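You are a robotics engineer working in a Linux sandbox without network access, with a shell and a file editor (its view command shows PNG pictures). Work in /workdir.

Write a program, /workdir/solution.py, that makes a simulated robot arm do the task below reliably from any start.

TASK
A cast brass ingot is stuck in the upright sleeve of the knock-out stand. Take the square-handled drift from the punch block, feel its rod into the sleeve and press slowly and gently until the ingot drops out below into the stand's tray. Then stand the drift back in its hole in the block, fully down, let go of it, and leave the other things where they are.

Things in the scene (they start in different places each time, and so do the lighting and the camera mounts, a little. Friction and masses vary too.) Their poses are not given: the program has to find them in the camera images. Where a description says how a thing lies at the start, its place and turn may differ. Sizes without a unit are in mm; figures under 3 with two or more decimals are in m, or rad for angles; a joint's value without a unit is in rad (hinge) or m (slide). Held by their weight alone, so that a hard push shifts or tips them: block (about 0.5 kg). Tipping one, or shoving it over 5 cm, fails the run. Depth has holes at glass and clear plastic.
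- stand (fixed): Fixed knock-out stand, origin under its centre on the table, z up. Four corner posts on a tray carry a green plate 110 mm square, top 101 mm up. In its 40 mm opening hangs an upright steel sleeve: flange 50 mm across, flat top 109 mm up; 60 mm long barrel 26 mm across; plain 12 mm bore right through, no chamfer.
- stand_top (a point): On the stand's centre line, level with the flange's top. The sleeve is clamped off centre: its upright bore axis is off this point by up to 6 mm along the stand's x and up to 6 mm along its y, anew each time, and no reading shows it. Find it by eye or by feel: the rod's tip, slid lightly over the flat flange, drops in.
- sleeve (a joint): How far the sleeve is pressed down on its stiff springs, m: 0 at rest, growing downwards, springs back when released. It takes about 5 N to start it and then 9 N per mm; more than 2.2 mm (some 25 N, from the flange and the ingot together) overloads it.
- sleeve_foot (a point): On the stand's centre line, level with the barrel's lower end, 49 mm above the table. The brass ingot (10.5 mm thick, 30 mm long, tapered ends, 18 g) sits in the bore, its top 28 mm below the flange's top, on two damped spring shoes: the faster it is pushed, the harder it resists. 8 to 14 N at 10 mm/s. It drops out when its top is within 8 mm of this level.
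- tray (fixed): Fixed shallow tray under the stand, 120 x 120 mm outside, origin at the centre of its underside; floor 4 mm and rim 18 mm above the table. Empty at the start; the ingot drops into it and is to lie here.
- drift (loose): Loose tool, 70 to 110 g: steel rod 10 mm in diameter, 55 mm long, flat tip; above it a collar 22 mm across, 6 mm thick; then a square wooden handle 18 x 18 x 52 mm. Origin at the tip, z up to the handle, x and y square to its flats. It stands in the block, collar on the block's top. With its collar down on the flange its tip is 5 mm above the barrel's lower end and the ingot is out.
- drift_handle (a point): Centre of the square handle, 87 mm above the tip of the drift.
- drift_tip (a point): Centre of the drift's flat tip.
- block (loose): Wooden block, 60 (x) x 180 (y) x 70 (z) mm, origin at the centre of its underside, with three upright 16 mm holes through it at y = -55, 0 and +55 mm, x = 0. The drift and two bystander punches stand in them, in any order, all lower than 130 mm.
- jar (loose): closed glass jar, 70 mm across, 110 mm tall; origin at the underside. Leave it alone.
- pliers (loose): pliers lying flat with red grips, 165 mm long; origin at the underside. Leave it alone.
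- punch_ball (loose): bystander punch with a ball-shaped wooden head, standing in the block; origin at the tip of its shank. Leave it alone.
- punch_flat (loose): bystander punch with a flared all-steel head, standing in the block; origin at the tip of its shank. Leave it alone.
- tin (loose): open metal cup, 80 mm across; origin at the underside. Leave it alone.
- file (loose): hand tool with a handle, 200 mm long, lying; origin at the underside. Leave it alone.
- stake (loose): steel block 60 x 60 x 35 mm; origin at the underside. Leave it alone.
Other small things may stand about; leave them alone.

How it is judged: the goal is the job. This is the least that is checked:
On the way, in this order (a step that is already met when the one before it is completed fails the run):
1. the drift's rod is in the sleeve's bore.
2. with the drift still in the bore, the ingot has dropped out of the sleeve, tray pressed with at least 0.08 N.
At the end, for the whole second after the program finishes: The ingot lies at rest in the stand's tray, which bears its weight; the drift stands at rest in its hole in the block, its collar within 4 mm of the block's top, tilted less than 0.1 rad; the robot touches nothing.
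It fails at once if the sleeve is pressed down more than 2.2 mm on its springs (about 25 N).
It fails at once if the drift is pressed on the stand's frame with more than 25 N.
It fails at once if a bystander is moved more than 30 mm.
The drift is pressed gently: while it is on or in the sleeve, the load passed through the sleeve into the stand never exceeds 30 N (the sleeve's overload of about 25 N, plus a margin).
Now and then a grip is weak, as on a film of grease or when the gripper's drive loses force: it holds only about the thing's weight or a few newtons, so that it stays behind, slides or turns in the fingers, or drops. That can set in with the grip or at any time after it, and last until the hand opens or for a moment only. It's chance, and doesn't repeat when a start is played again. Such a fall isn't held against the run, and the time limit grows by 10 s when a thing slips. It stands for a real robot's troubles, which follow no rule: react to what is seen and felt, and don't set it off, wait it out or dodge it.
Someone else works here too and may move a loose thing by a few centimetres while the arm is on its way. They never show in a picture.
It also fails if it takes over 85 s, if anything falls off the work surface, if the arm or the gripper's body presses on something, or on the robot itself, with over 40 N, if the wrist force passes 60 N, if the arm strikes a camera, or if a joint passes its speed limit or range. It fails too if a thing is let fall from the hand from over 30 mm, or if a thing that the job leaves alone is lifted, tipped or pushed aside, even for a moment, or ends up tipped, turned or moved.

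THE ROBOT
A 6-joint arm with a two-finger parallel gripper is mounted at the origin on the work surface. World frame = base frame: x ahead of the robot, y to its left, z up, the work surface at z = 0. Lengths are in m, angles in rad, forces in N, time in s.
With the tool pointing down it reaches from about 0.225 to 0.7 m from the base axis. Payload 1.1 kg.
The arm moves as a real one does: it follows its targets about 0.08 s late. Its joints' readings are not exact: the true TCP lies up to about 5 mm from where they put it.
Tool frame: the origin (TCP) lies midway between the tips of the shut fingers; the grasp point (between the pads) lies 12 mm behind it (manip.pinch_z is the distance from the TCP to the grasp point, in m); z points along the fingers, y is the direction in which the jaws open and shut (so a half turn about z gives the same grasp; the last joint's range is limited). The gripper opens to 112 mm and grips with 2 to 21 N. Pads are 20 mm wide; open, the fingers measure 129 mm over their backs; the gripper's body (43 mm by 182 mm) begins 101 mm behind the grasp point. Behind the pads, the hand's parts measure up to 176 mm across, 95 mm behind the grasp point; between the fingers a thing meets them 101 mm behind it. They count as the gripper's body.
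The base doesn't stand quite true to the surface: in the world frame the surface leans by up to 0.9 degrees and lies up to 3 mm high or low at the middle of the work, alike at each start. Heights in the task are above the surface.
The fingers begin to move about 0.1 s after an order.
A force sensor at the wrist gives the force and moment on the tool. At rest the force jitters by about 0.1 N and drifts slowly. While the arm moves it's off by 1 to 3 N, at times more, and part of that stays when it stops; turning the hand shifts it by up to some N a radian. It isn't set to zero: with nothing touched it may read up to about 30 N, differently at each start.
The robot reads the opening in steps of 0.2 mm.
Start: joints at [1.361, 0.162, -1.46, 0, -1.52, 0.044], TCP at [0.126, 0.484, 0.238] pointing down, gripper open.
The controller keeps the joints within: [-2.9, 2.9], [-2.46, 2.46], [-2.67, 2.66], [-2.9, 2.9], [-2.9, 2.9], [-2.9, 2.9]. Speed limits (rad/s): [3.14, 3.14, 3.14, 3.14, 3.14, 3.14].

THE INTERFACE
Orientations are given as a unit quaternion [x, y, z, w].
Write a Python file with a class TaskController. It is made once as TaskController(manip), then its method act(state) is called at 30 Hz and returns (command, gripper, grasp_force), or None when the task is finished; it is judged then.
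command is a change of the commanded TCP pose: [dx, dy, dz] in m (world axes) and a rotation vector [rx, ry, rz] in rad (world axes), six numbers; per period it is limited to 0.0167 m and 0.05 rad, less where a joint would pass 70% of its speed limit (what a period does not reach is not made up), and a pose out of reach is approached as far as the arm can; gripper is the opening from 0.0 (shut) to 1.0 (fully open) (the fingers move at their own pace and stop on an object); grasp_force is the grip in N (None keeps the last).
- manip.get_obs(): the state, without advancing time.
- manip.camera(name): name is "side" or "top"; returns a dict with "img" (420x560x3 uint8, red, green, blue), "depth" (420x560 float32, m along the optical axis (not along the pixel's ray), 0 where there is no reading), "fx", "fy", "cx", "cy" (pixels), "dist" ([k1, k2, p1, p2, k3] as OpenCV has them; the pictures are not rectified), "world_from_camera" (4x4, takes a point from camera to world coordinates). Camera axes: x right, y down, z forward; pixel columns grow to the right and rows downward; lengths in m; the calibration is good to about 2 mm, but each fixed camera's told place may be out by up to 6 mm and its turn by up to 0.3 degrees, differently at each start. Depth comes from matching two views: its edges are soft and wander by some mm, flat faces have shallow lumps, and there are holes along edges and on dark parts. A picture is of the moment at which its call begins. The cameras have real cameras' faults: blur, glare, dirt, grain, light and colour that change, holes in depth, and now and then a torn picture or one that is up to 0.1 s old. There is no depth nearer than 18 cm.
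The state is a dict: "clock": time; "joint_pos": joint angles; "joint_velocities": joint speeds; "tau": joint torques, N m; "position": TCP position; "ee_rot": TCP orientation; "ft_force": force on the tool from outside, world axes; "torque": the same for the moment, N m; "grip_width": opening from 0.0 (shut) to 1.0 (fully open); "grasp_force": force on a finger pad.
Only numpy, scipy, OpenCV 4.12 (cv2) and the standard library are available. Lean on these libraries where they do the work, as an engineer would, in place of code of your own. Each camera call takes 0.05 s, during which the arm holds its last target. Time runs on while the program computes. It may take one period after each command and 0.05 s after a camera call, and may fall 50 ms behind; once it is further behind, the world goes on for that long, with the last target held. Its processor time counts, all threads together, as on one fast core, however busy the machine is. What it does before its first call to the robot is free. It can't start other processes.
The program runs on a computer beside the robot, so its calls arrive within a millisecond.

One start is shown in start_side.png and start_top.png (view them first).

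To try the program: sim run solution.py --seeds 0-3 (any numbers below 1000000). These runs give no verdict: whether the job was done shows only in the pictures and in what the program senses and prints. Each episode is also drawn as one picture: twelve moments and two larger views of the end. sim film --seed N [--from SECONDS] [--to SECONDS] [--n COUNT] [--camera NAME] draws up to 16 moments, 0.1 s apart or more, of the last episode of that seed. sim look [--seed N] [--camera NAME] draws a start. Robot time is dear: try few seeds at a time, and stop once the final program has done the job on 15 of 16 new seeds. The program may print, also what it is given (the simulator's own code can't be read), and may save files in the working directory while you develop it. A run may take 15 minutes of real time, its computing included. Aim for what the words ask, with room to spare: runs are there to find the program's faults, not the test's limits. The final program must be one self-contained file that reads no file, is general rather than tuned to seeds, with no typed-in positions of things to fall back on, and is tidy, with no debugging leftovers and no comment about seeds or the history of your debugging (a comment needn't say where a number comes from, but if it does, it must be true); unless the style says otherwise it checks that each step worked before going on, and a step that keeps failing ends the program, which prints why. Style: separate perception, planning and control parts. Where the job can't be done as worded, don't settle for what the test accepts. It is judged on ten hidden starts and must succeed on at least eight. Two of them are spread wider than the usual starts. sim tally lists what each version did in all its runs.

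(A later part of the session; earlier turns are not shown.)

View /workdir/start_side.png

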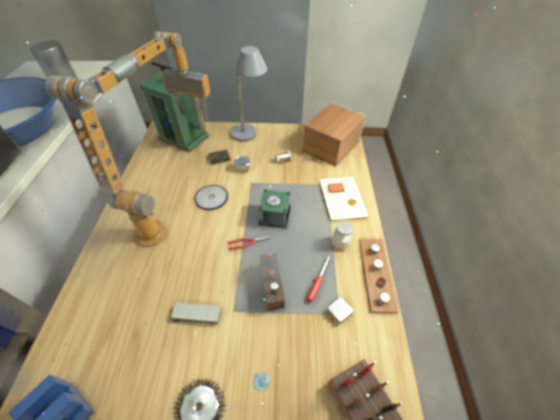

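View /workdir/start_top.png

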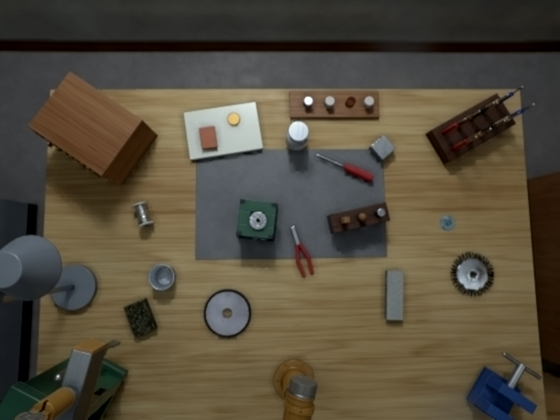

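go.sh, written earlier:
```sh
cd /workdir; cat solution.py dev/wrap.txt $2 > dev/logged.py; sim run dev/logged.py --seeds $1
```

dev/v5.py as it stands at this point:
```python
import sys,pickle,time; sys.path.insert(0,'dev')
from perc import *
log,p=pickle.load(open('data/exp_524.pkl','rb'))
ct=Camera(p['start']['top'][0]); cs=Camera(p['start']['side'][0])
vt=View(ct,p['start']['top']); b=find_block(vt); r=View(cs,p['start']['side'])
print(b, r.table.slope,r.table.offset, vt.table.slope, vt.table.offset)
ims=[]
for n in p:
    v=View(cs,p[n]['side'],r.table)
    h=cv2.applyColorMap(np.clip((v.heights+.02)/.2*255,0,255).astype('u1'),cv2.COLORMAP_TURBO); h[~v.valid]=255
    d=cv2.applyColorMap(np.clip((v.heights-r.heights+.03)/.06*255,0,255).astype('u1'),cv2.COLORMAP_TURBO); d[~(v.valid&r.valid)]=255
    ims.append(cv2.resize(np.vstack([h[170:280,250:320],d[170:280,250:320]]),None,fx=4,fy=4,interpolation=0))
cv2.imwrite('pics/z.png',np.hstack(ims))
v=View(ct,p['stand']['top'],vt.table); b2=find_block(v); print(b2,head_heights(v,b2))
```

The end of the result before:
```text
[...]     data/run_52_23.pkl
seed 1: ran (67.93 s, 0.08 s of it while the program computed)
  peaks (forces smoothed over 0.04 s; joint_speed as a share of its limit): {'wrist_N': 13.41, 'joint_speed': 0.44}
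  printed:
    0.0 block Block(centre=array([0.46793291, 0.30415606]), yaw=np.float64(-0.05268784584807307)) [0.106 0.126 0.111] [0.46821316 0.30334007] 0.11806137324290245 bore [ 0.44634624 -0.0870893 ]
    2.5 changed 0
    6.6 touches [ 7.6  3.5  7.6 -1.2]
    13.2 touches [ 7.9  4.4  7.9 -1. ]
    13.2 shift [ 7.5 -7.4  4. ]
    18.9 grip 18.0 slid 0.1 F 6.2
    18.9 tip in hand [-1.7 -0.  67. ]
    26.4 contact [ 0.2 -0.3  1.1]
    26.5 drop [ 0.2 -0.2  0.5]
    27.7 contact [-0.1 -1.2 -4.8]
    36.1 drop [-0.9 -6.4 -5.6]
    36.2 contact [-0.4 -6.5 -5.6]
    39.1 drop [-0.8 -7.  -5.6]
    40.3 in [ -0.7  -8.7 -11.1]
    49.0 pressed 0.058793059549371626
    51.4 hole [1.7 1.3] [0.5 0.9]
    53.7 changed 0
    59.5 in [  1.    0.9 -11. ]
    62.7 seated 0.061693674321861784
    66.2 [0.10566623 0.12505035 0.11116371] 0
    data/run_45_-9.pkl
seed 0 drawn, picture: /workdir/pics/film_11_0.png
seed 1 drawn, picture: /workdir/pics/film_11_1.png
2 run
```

```bash
cd /workdir; python3 dev/plot.py data/run_52_23.pkl 24 56 pics/p.png; python3 dev/plot.py data/run_45_-9.pkl 23 52 pics/p2.png
```

View /workdir/pics/p.png

View /workdir/pics/p2.png

View /workdir/pics/film_11_1.png

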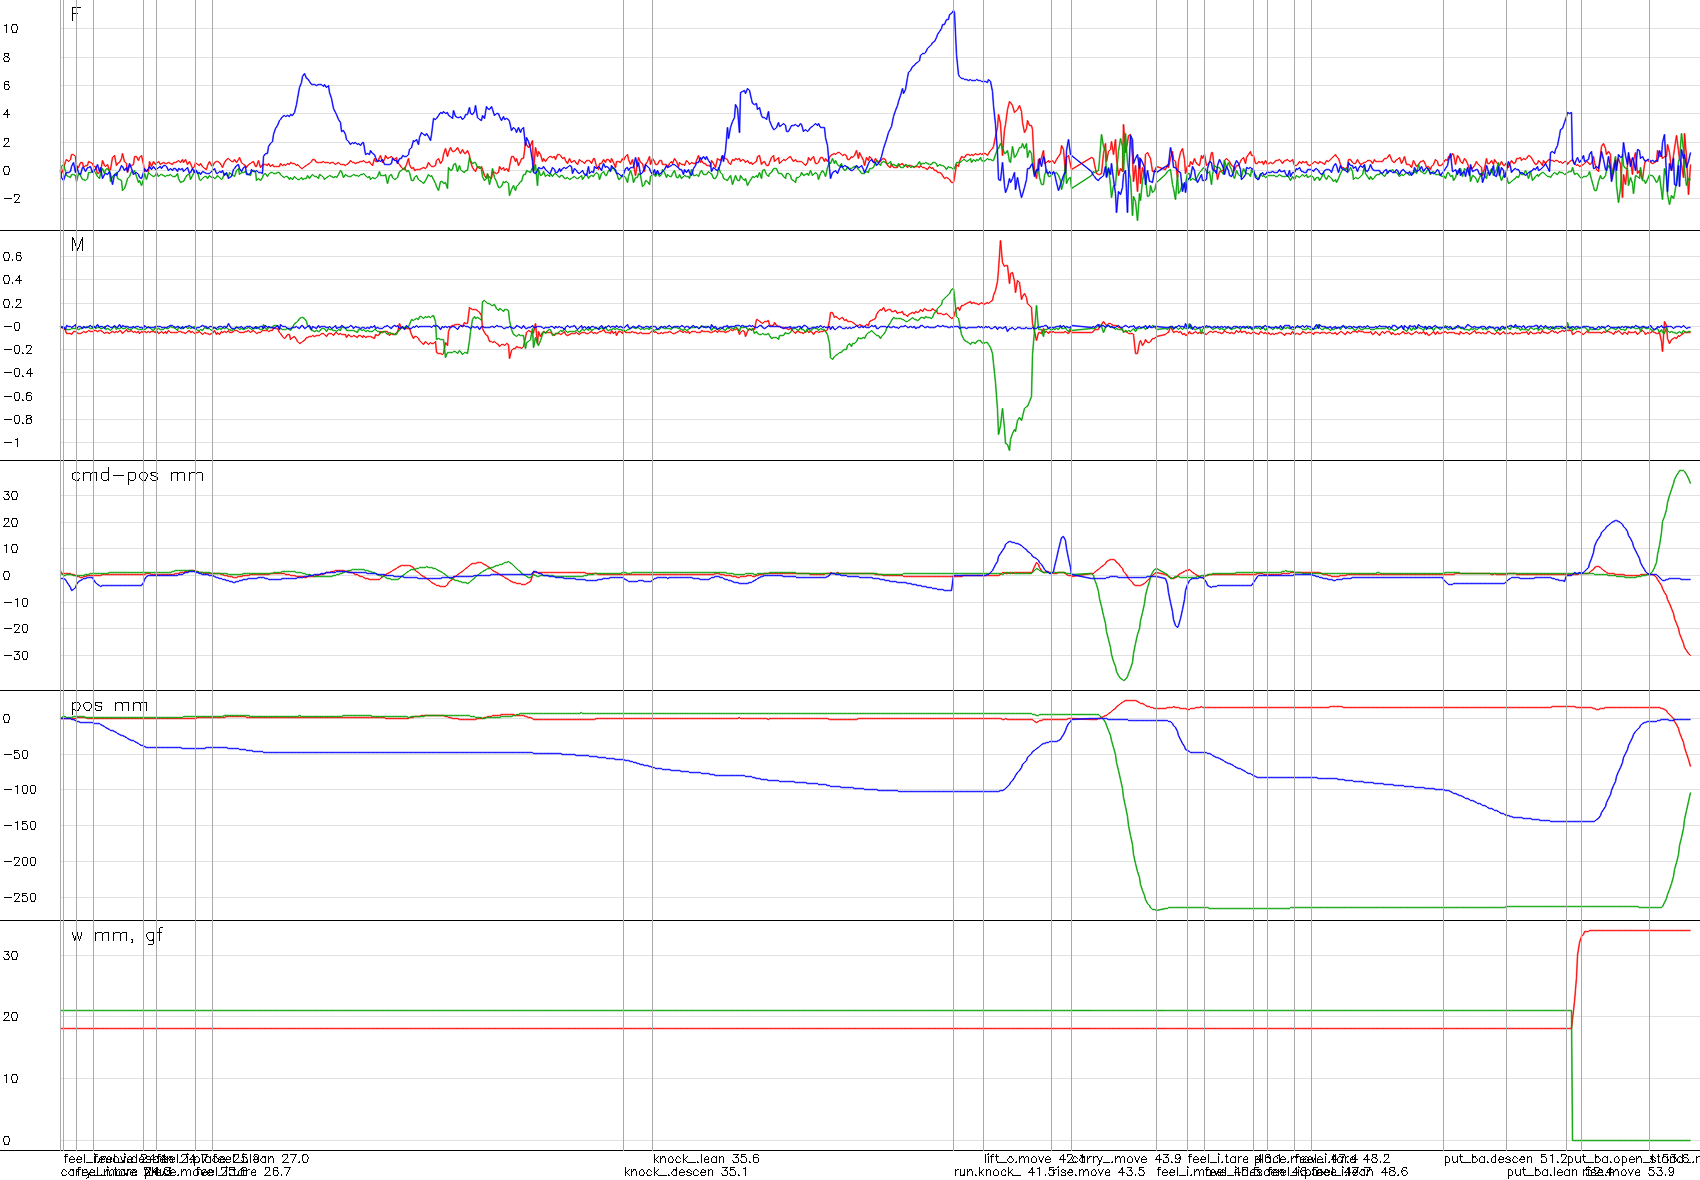

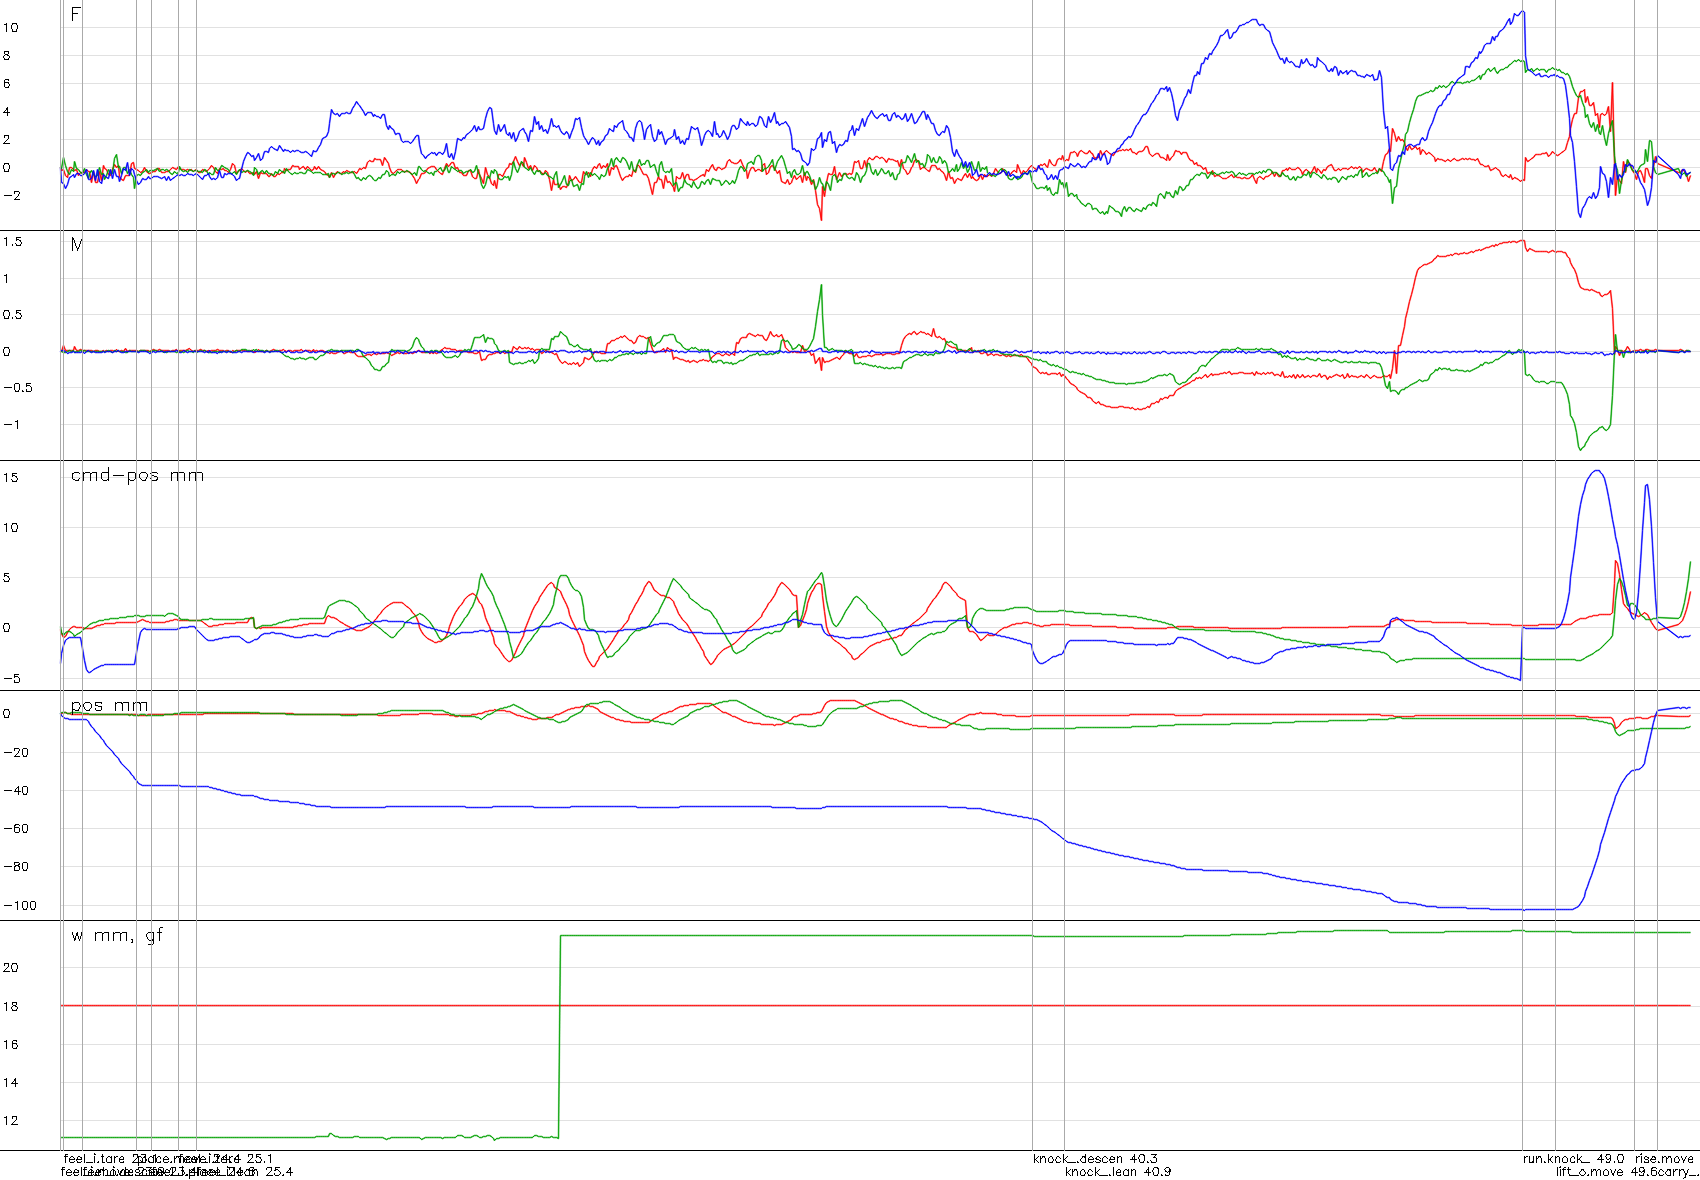

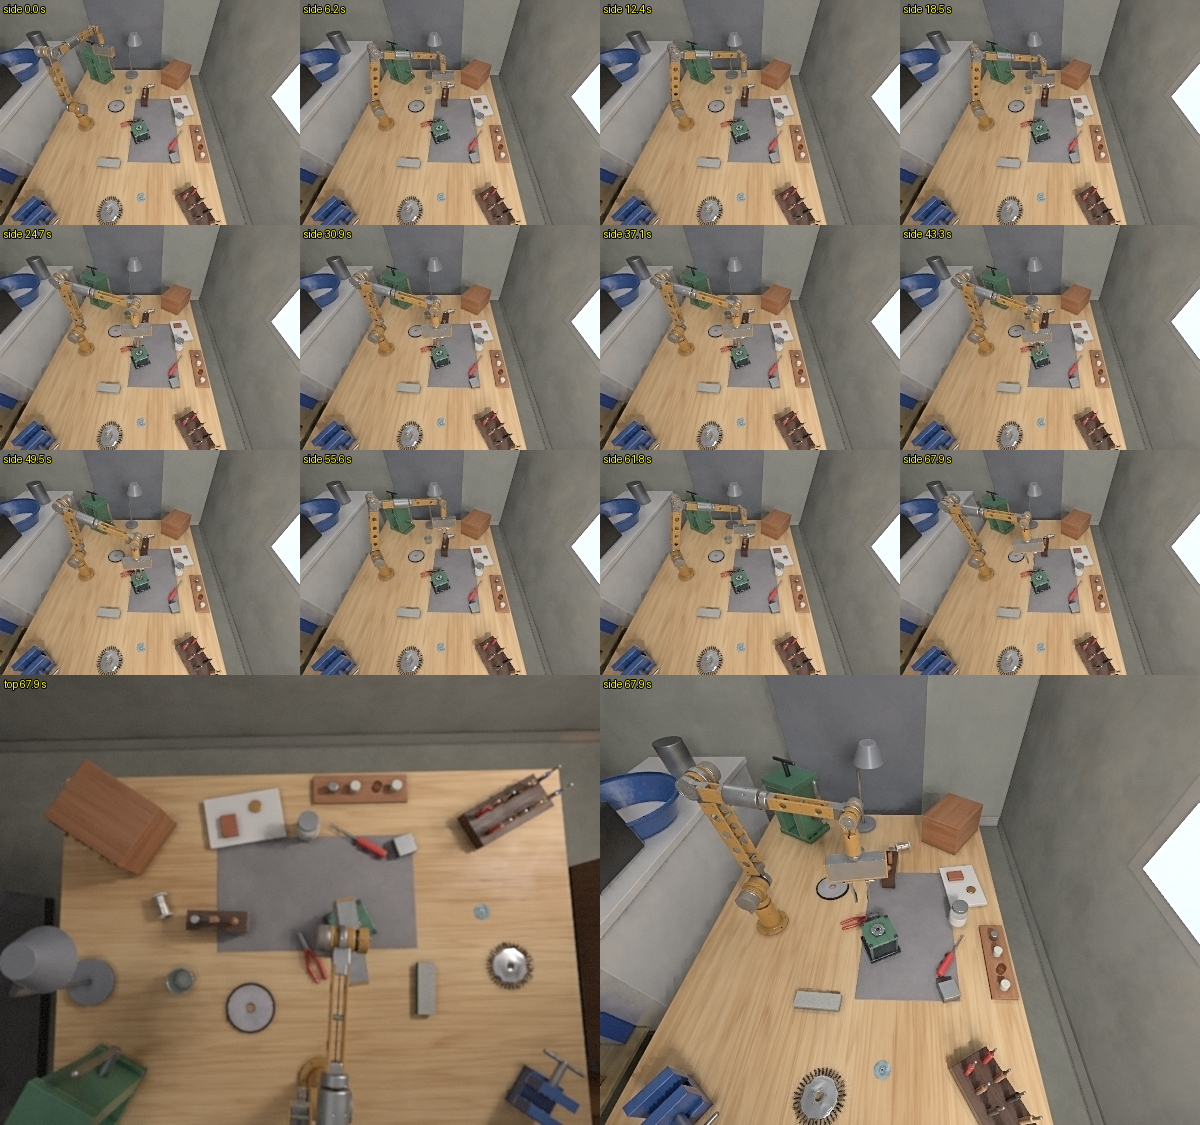

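```bash
cd /workdir; cat > dev/path.py <<'E'
import pickle,sys,numpy as np,cv2
from scipy.spatial.transform import Rotation as R
ims=[]
for f in sys.argv[1:]:
    log,_=pickle.load(open(f,'rb'))
    idx=[i for i,l in enumerate(log) if l['tag'] in('feel_i.lean','feel_i.slide')]
    idx=np.array(idx); br=np.nonzero(np.diff(idx)>60)[0]; idx=idx[:br[0]+1] if len(br) else idx
    L=[log[i] for i in idx]
    tip=np.array([l['position']+R.from_quat(l['ee_rot']).apply([0,0,.067]) for l in L]); cmd=np.array([l['cmd'] for l in L])
    im=np.full((600,600,3),255,'u1')
    for g in range(-10,11): cv2.line(im,(300+g*30,0),(300+g*30,600),(235,)*3); cv2.line(im,(0,300+g*30),(600,300+g*30),(235,)*3)
    P=lambda a:(300+(a[:,:2]-a[0,:2])*3e4).astype('i4')
    cv2.polylines(im,[P(cmd)],False,(200,200,255),1); cv2.polylines(im,[P(tip)],False,(255,0,0),1)
    for p in P(tip): cv2.circle(im,tuple(map(int,p)),2,(255,0,0),-1)
    cv2.circle(im,tuple(map(int,P(tip)[-1])),30,(0,160,0),2); cv2.putText(im,f,(5,15),0,.5,(0,0,0)); ims.append(im)
while len(ims)%3: ims.append(ims[0]*0)
cv2.imwrite('pics/z.png',np.vstack([np.hstack(ims[i:i+3]) for i in range(0,len(ims),3)]))
E
python3 dev/path.py data/run_52_23.pkl data/run_45_-9.pkl; python3 - <<'E'
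import pickle,numpy as np
log,_=pickle.load(open('data/run_45_-9.pkl','rb'))
p=None
for l in log:
    if p is None or l['tag']!=p['tag'] or (abs(l['grasp_force']-p['grasp_force'])>1 and l['clock']>17): print('%.2f'%l['clock'],l['tag'],'%.1f'%l['grasp_force'],end=' | ')
    p=l
E
```

View /workdir/pics/z.png

```text
0.00 reach_.move 0.0 | 2.55 feel_h.tare 0.0 | 3.03 feel_h.descen 0.0 | 3.93 fetch_.feel_h 0.0 | 4.13 feel_m.close_ 0.0 | 5.13 feel_h.feel_m 0.1 | 5.23 feel_m.move 0.1 | 5.50 feel_h.feel_m 0.0 | 5.63 feel_m.close_ 0.0 | 6.63 feel_h.move 0.1 | 7.20 feel_h.descen 0.0 | 8.17 feel_h.move 1.7 | 10.80 fetch_.feel_h 0.0 | 11.00 feel_m.close_ 0.0 | 11.80 feel_h.feel_m 0.1 | 11.90 feel_m.move 0.0 | 12.17 feel_h.feel_m 0.0 | 12.30 feel_m.close_ 0.0 | 13.23 feel_h.move 0.1 | 15.63 grip.open_t 0.0 | 15.80 place.move 0.0 | 16.47 grip.place 0.0 | 17.20 grip.tare 0.0 | 17.53 grip.close 0.0 | 18.07 grip.close 2.7 | 18.10 grip.close 21.0 | 18.37 grip.lean 21.0 | 18.90 lift_o.move 20.9 | 18.97 lift_o.move 13.0 | 19.00 lift_o.move 11.6 | 20.23 rise.move 11.1 | 20.90 carry_.move 11.1 | 22.80 feel_i.move 11.1 | 23.07 feel_i.tare 11.1 | 23.40 feel_i.descen 11.1 | 24.37 place.move 11.1 | 24.63 feel_i.place 11.1 | 25.10 feel_i.tare 11.1 | 25.43 feel_i.lean 11.1 | 31.90 feel_i.lean 21.7 | 40.30 knock_.descen 21.7 | 40.87 knock_.lean 21.7 | 49.00 run.knock_ 21.9 | 49.60 lift_o.move 21.9 | 51.00 rise.move 21.8 | 51.40 carry_.move 21.8 | 53.68 feel_i.move 21.8 | 54.30 feel_i.tare 21.8 | 54.63 feel_i.descen 21.8 | 55.60 place.move 21.8 | 55.87 feel_i.place 21.8 | 56.60 feel_i.tare 21.8 | 56.93 feel_i.lean 21.8 | 59.47 put_ba.descen 21.8 | 60.70 put_ba.lean 21.8 | 62.73 put_ba.open_t 21.9 | 62.87 put_ba.open_t 0.5 | 63.03 rise.move 0.0 | 64.43 stand_.move 0.0 | 66.00 put_ba.stand_ 0.0 | 66.20 run 0.0 |
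```

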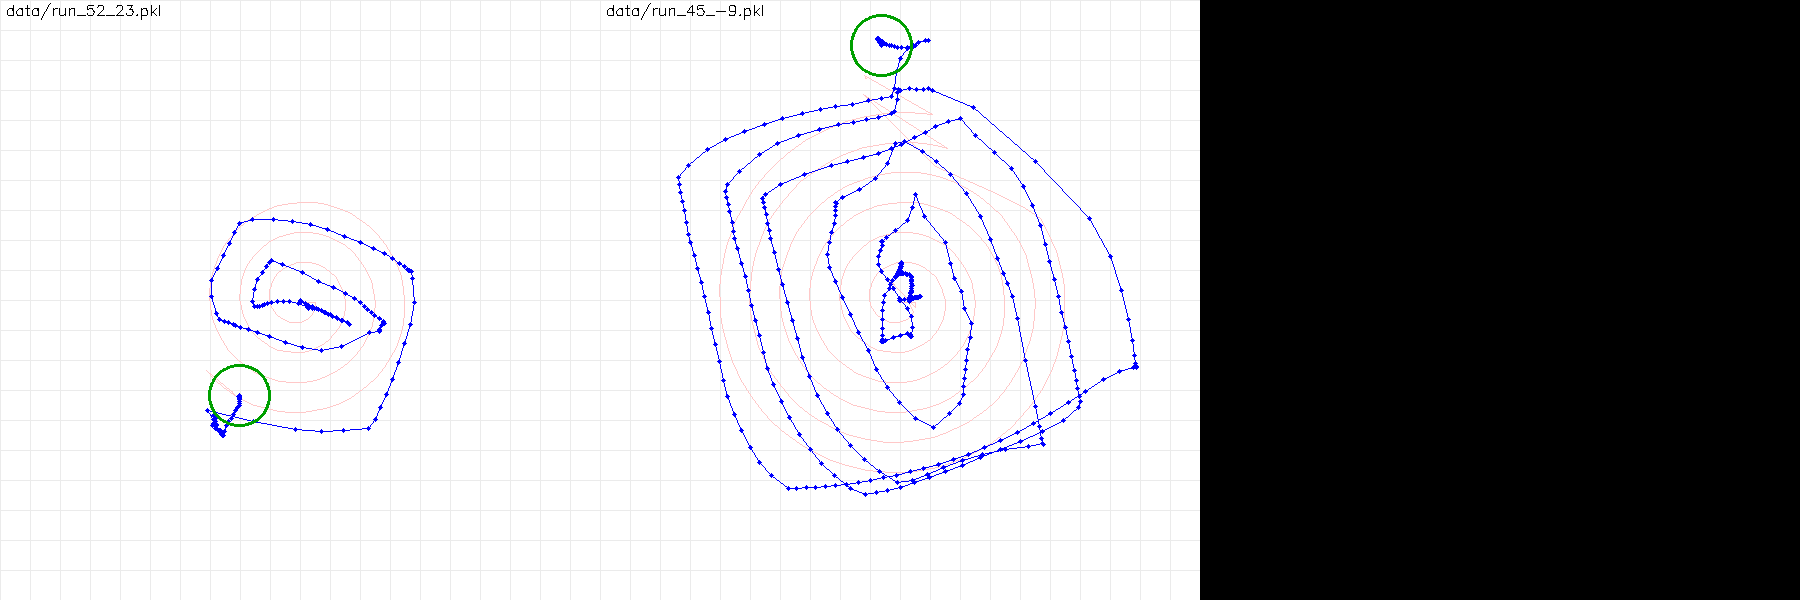

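```bash
cd /workdir; cat > dev/exp2.txt <<'E'

TR=[]
def knock(self):
    arm,layout=self.arm,self.layout; up=layout.up
    mouth=layout.point(self.bore+np.array([0.015,0.0])+np.array([-.001,.0035]),FLANGE_TOP)
    yield from self.carry_to(mouth)
    yield from arm.place(self.hand_for_tip(mouth+up*.006)); yield from arm.tare()
    while arm.force[2]<1.5: yield from arm.lean(-up,4,.006)
    c=self.tip[:2].copy(); off=arm.target[:2]-c; rad=unit(bearing(c)); tan=unit(bearing(c)+np.pi/2)
    def spi(v):
        a,r=0,.0005
        while r<.005:
            s=min(v/r,4.5)*PERIOD; a+=s; r+=.0012*s/6.283; yield r*unit(a)
    def ras(a,b):
        for i in range(30): yield -.003*a*min(1,i/15)
        for i in range(150):
            t=i/30; yield (-.003+.0014*t)*a+.004*np.sin(t*np.pi/.8)*b
    for name,gen,K,D,F in [('spi K.8',spi(.01),.8,0,2.5),('ras tan',ras(rad,tan),0,0,2.5),('ras tan K.8',ras(rad,tan),.8,0,2.5),('spi dith',spi(.01),0,.0015,2.5),('spi K1.5',spi(.01),1.5,0,2.5),('ras rad K.8',ras(tan,rad),.8,0,2.5)]:
        for i in range(25):
            arm.target[:2]+=np.clip(c+off-arm.target[:2],-.0005,.0005); yield from arm.lean(-up,F,.002)
        refs=[np.zeros(2)]*3; rec=[]; e=np.zeros(2)
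        for i,r in enumerate(gen):
            refs.append(r); e+=.5*(c+refs[-4]-self.tip[:2]-e)
            arm.target[:2]=c+off+r+K*e+D*unit(i*np.pi/2.5)
            yield from arm.lean(-up,F,.002)
            rec.append(np.r_[r,self.tip[:2]-c,arm.force[2],self.tip[2]])
        TR.append((name,np.array(rec)))
    _pk.dump(TR,open('data/tr.pkl','wb'))
    raise StepFailed('done')
Job.knock_out=knock
E
sh dev/go.sh 0 dev/exp2.txt; cat > dev/tr.py <<'E'
import pickle,numpy as np,cv2
ims=[]
for n,r in pickle.load(open('data/tr.pkl','rb')):
    im=np.full((600,600,3),255,'u1'); P=lambda a:(300+a*4e4).astype('i4')
    cv2.polylines(im,[P(r[:,2:4])],False,(225,255,225),72)
    cv2.polylines(im,[P(r[:,:2])],False,(200,200,255),1); cv2.polylines(im,[P(r[:,2:4])],False,(255,0,0),1)
    for p,f in zip(P(r[:,2:4]),r[:,4]): cv2.circle(im,tuple(map(int,p)),2,(255,0,0) if f>.8 else (0,0,255),-1)
    cv2.putText(im,'%s %.1fs F %.1f..%.1f dz %.2f'%(n,len(r)/30,r[:,4].min(),r[:,4].max(),np.ptp(r[:,5])*1e3),(5,15),0,.5,(0,0,0)); ims.append(im)
cv2.imwrite('pics/z.png',np.vstack([np.hstack(ims[i:i+3]) for i in range(0,len(ims),3)]))
E
python3 dev/tr.py
```

View /workdir/pics/z.png

```text
seed 0: ran (72.75 s, 0.05 s of it while the program computed)
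  peaks (forces smoothed over 0.04 s; joint_speed as a share of its limit): {'wrist_N': 6.15, 'joint_speed': 0.44}
  printed:
    0.0 block Block(centre=array([ 0.53637385, -0.0343185 ]), yaw=np.float64(0.11261314820881596)) [0.111 0.125 0.102] [ 0.53850429 -0.0342774 ] 0.2479646353776377 bore [0.52446444 0.23296405]
    3.8 changed 0
    7.8 touches [ 2.2  5.3 -2.2  0. ]
    15.0 touches [3.1 1.2 3.1 1.2]
    15.0 shift [-1.6 -4.9 -1.5]
    20.8 grip 18.0 slid 0.1 F 6.1
    20.8 tip in hand [ 0.7 -0.  67. ]
    giving up: StepFailed('done')
    data/run_52_23.pkl
seed 0 drawn, picture: /workdir/pics/film_12_0.png
1 run
```

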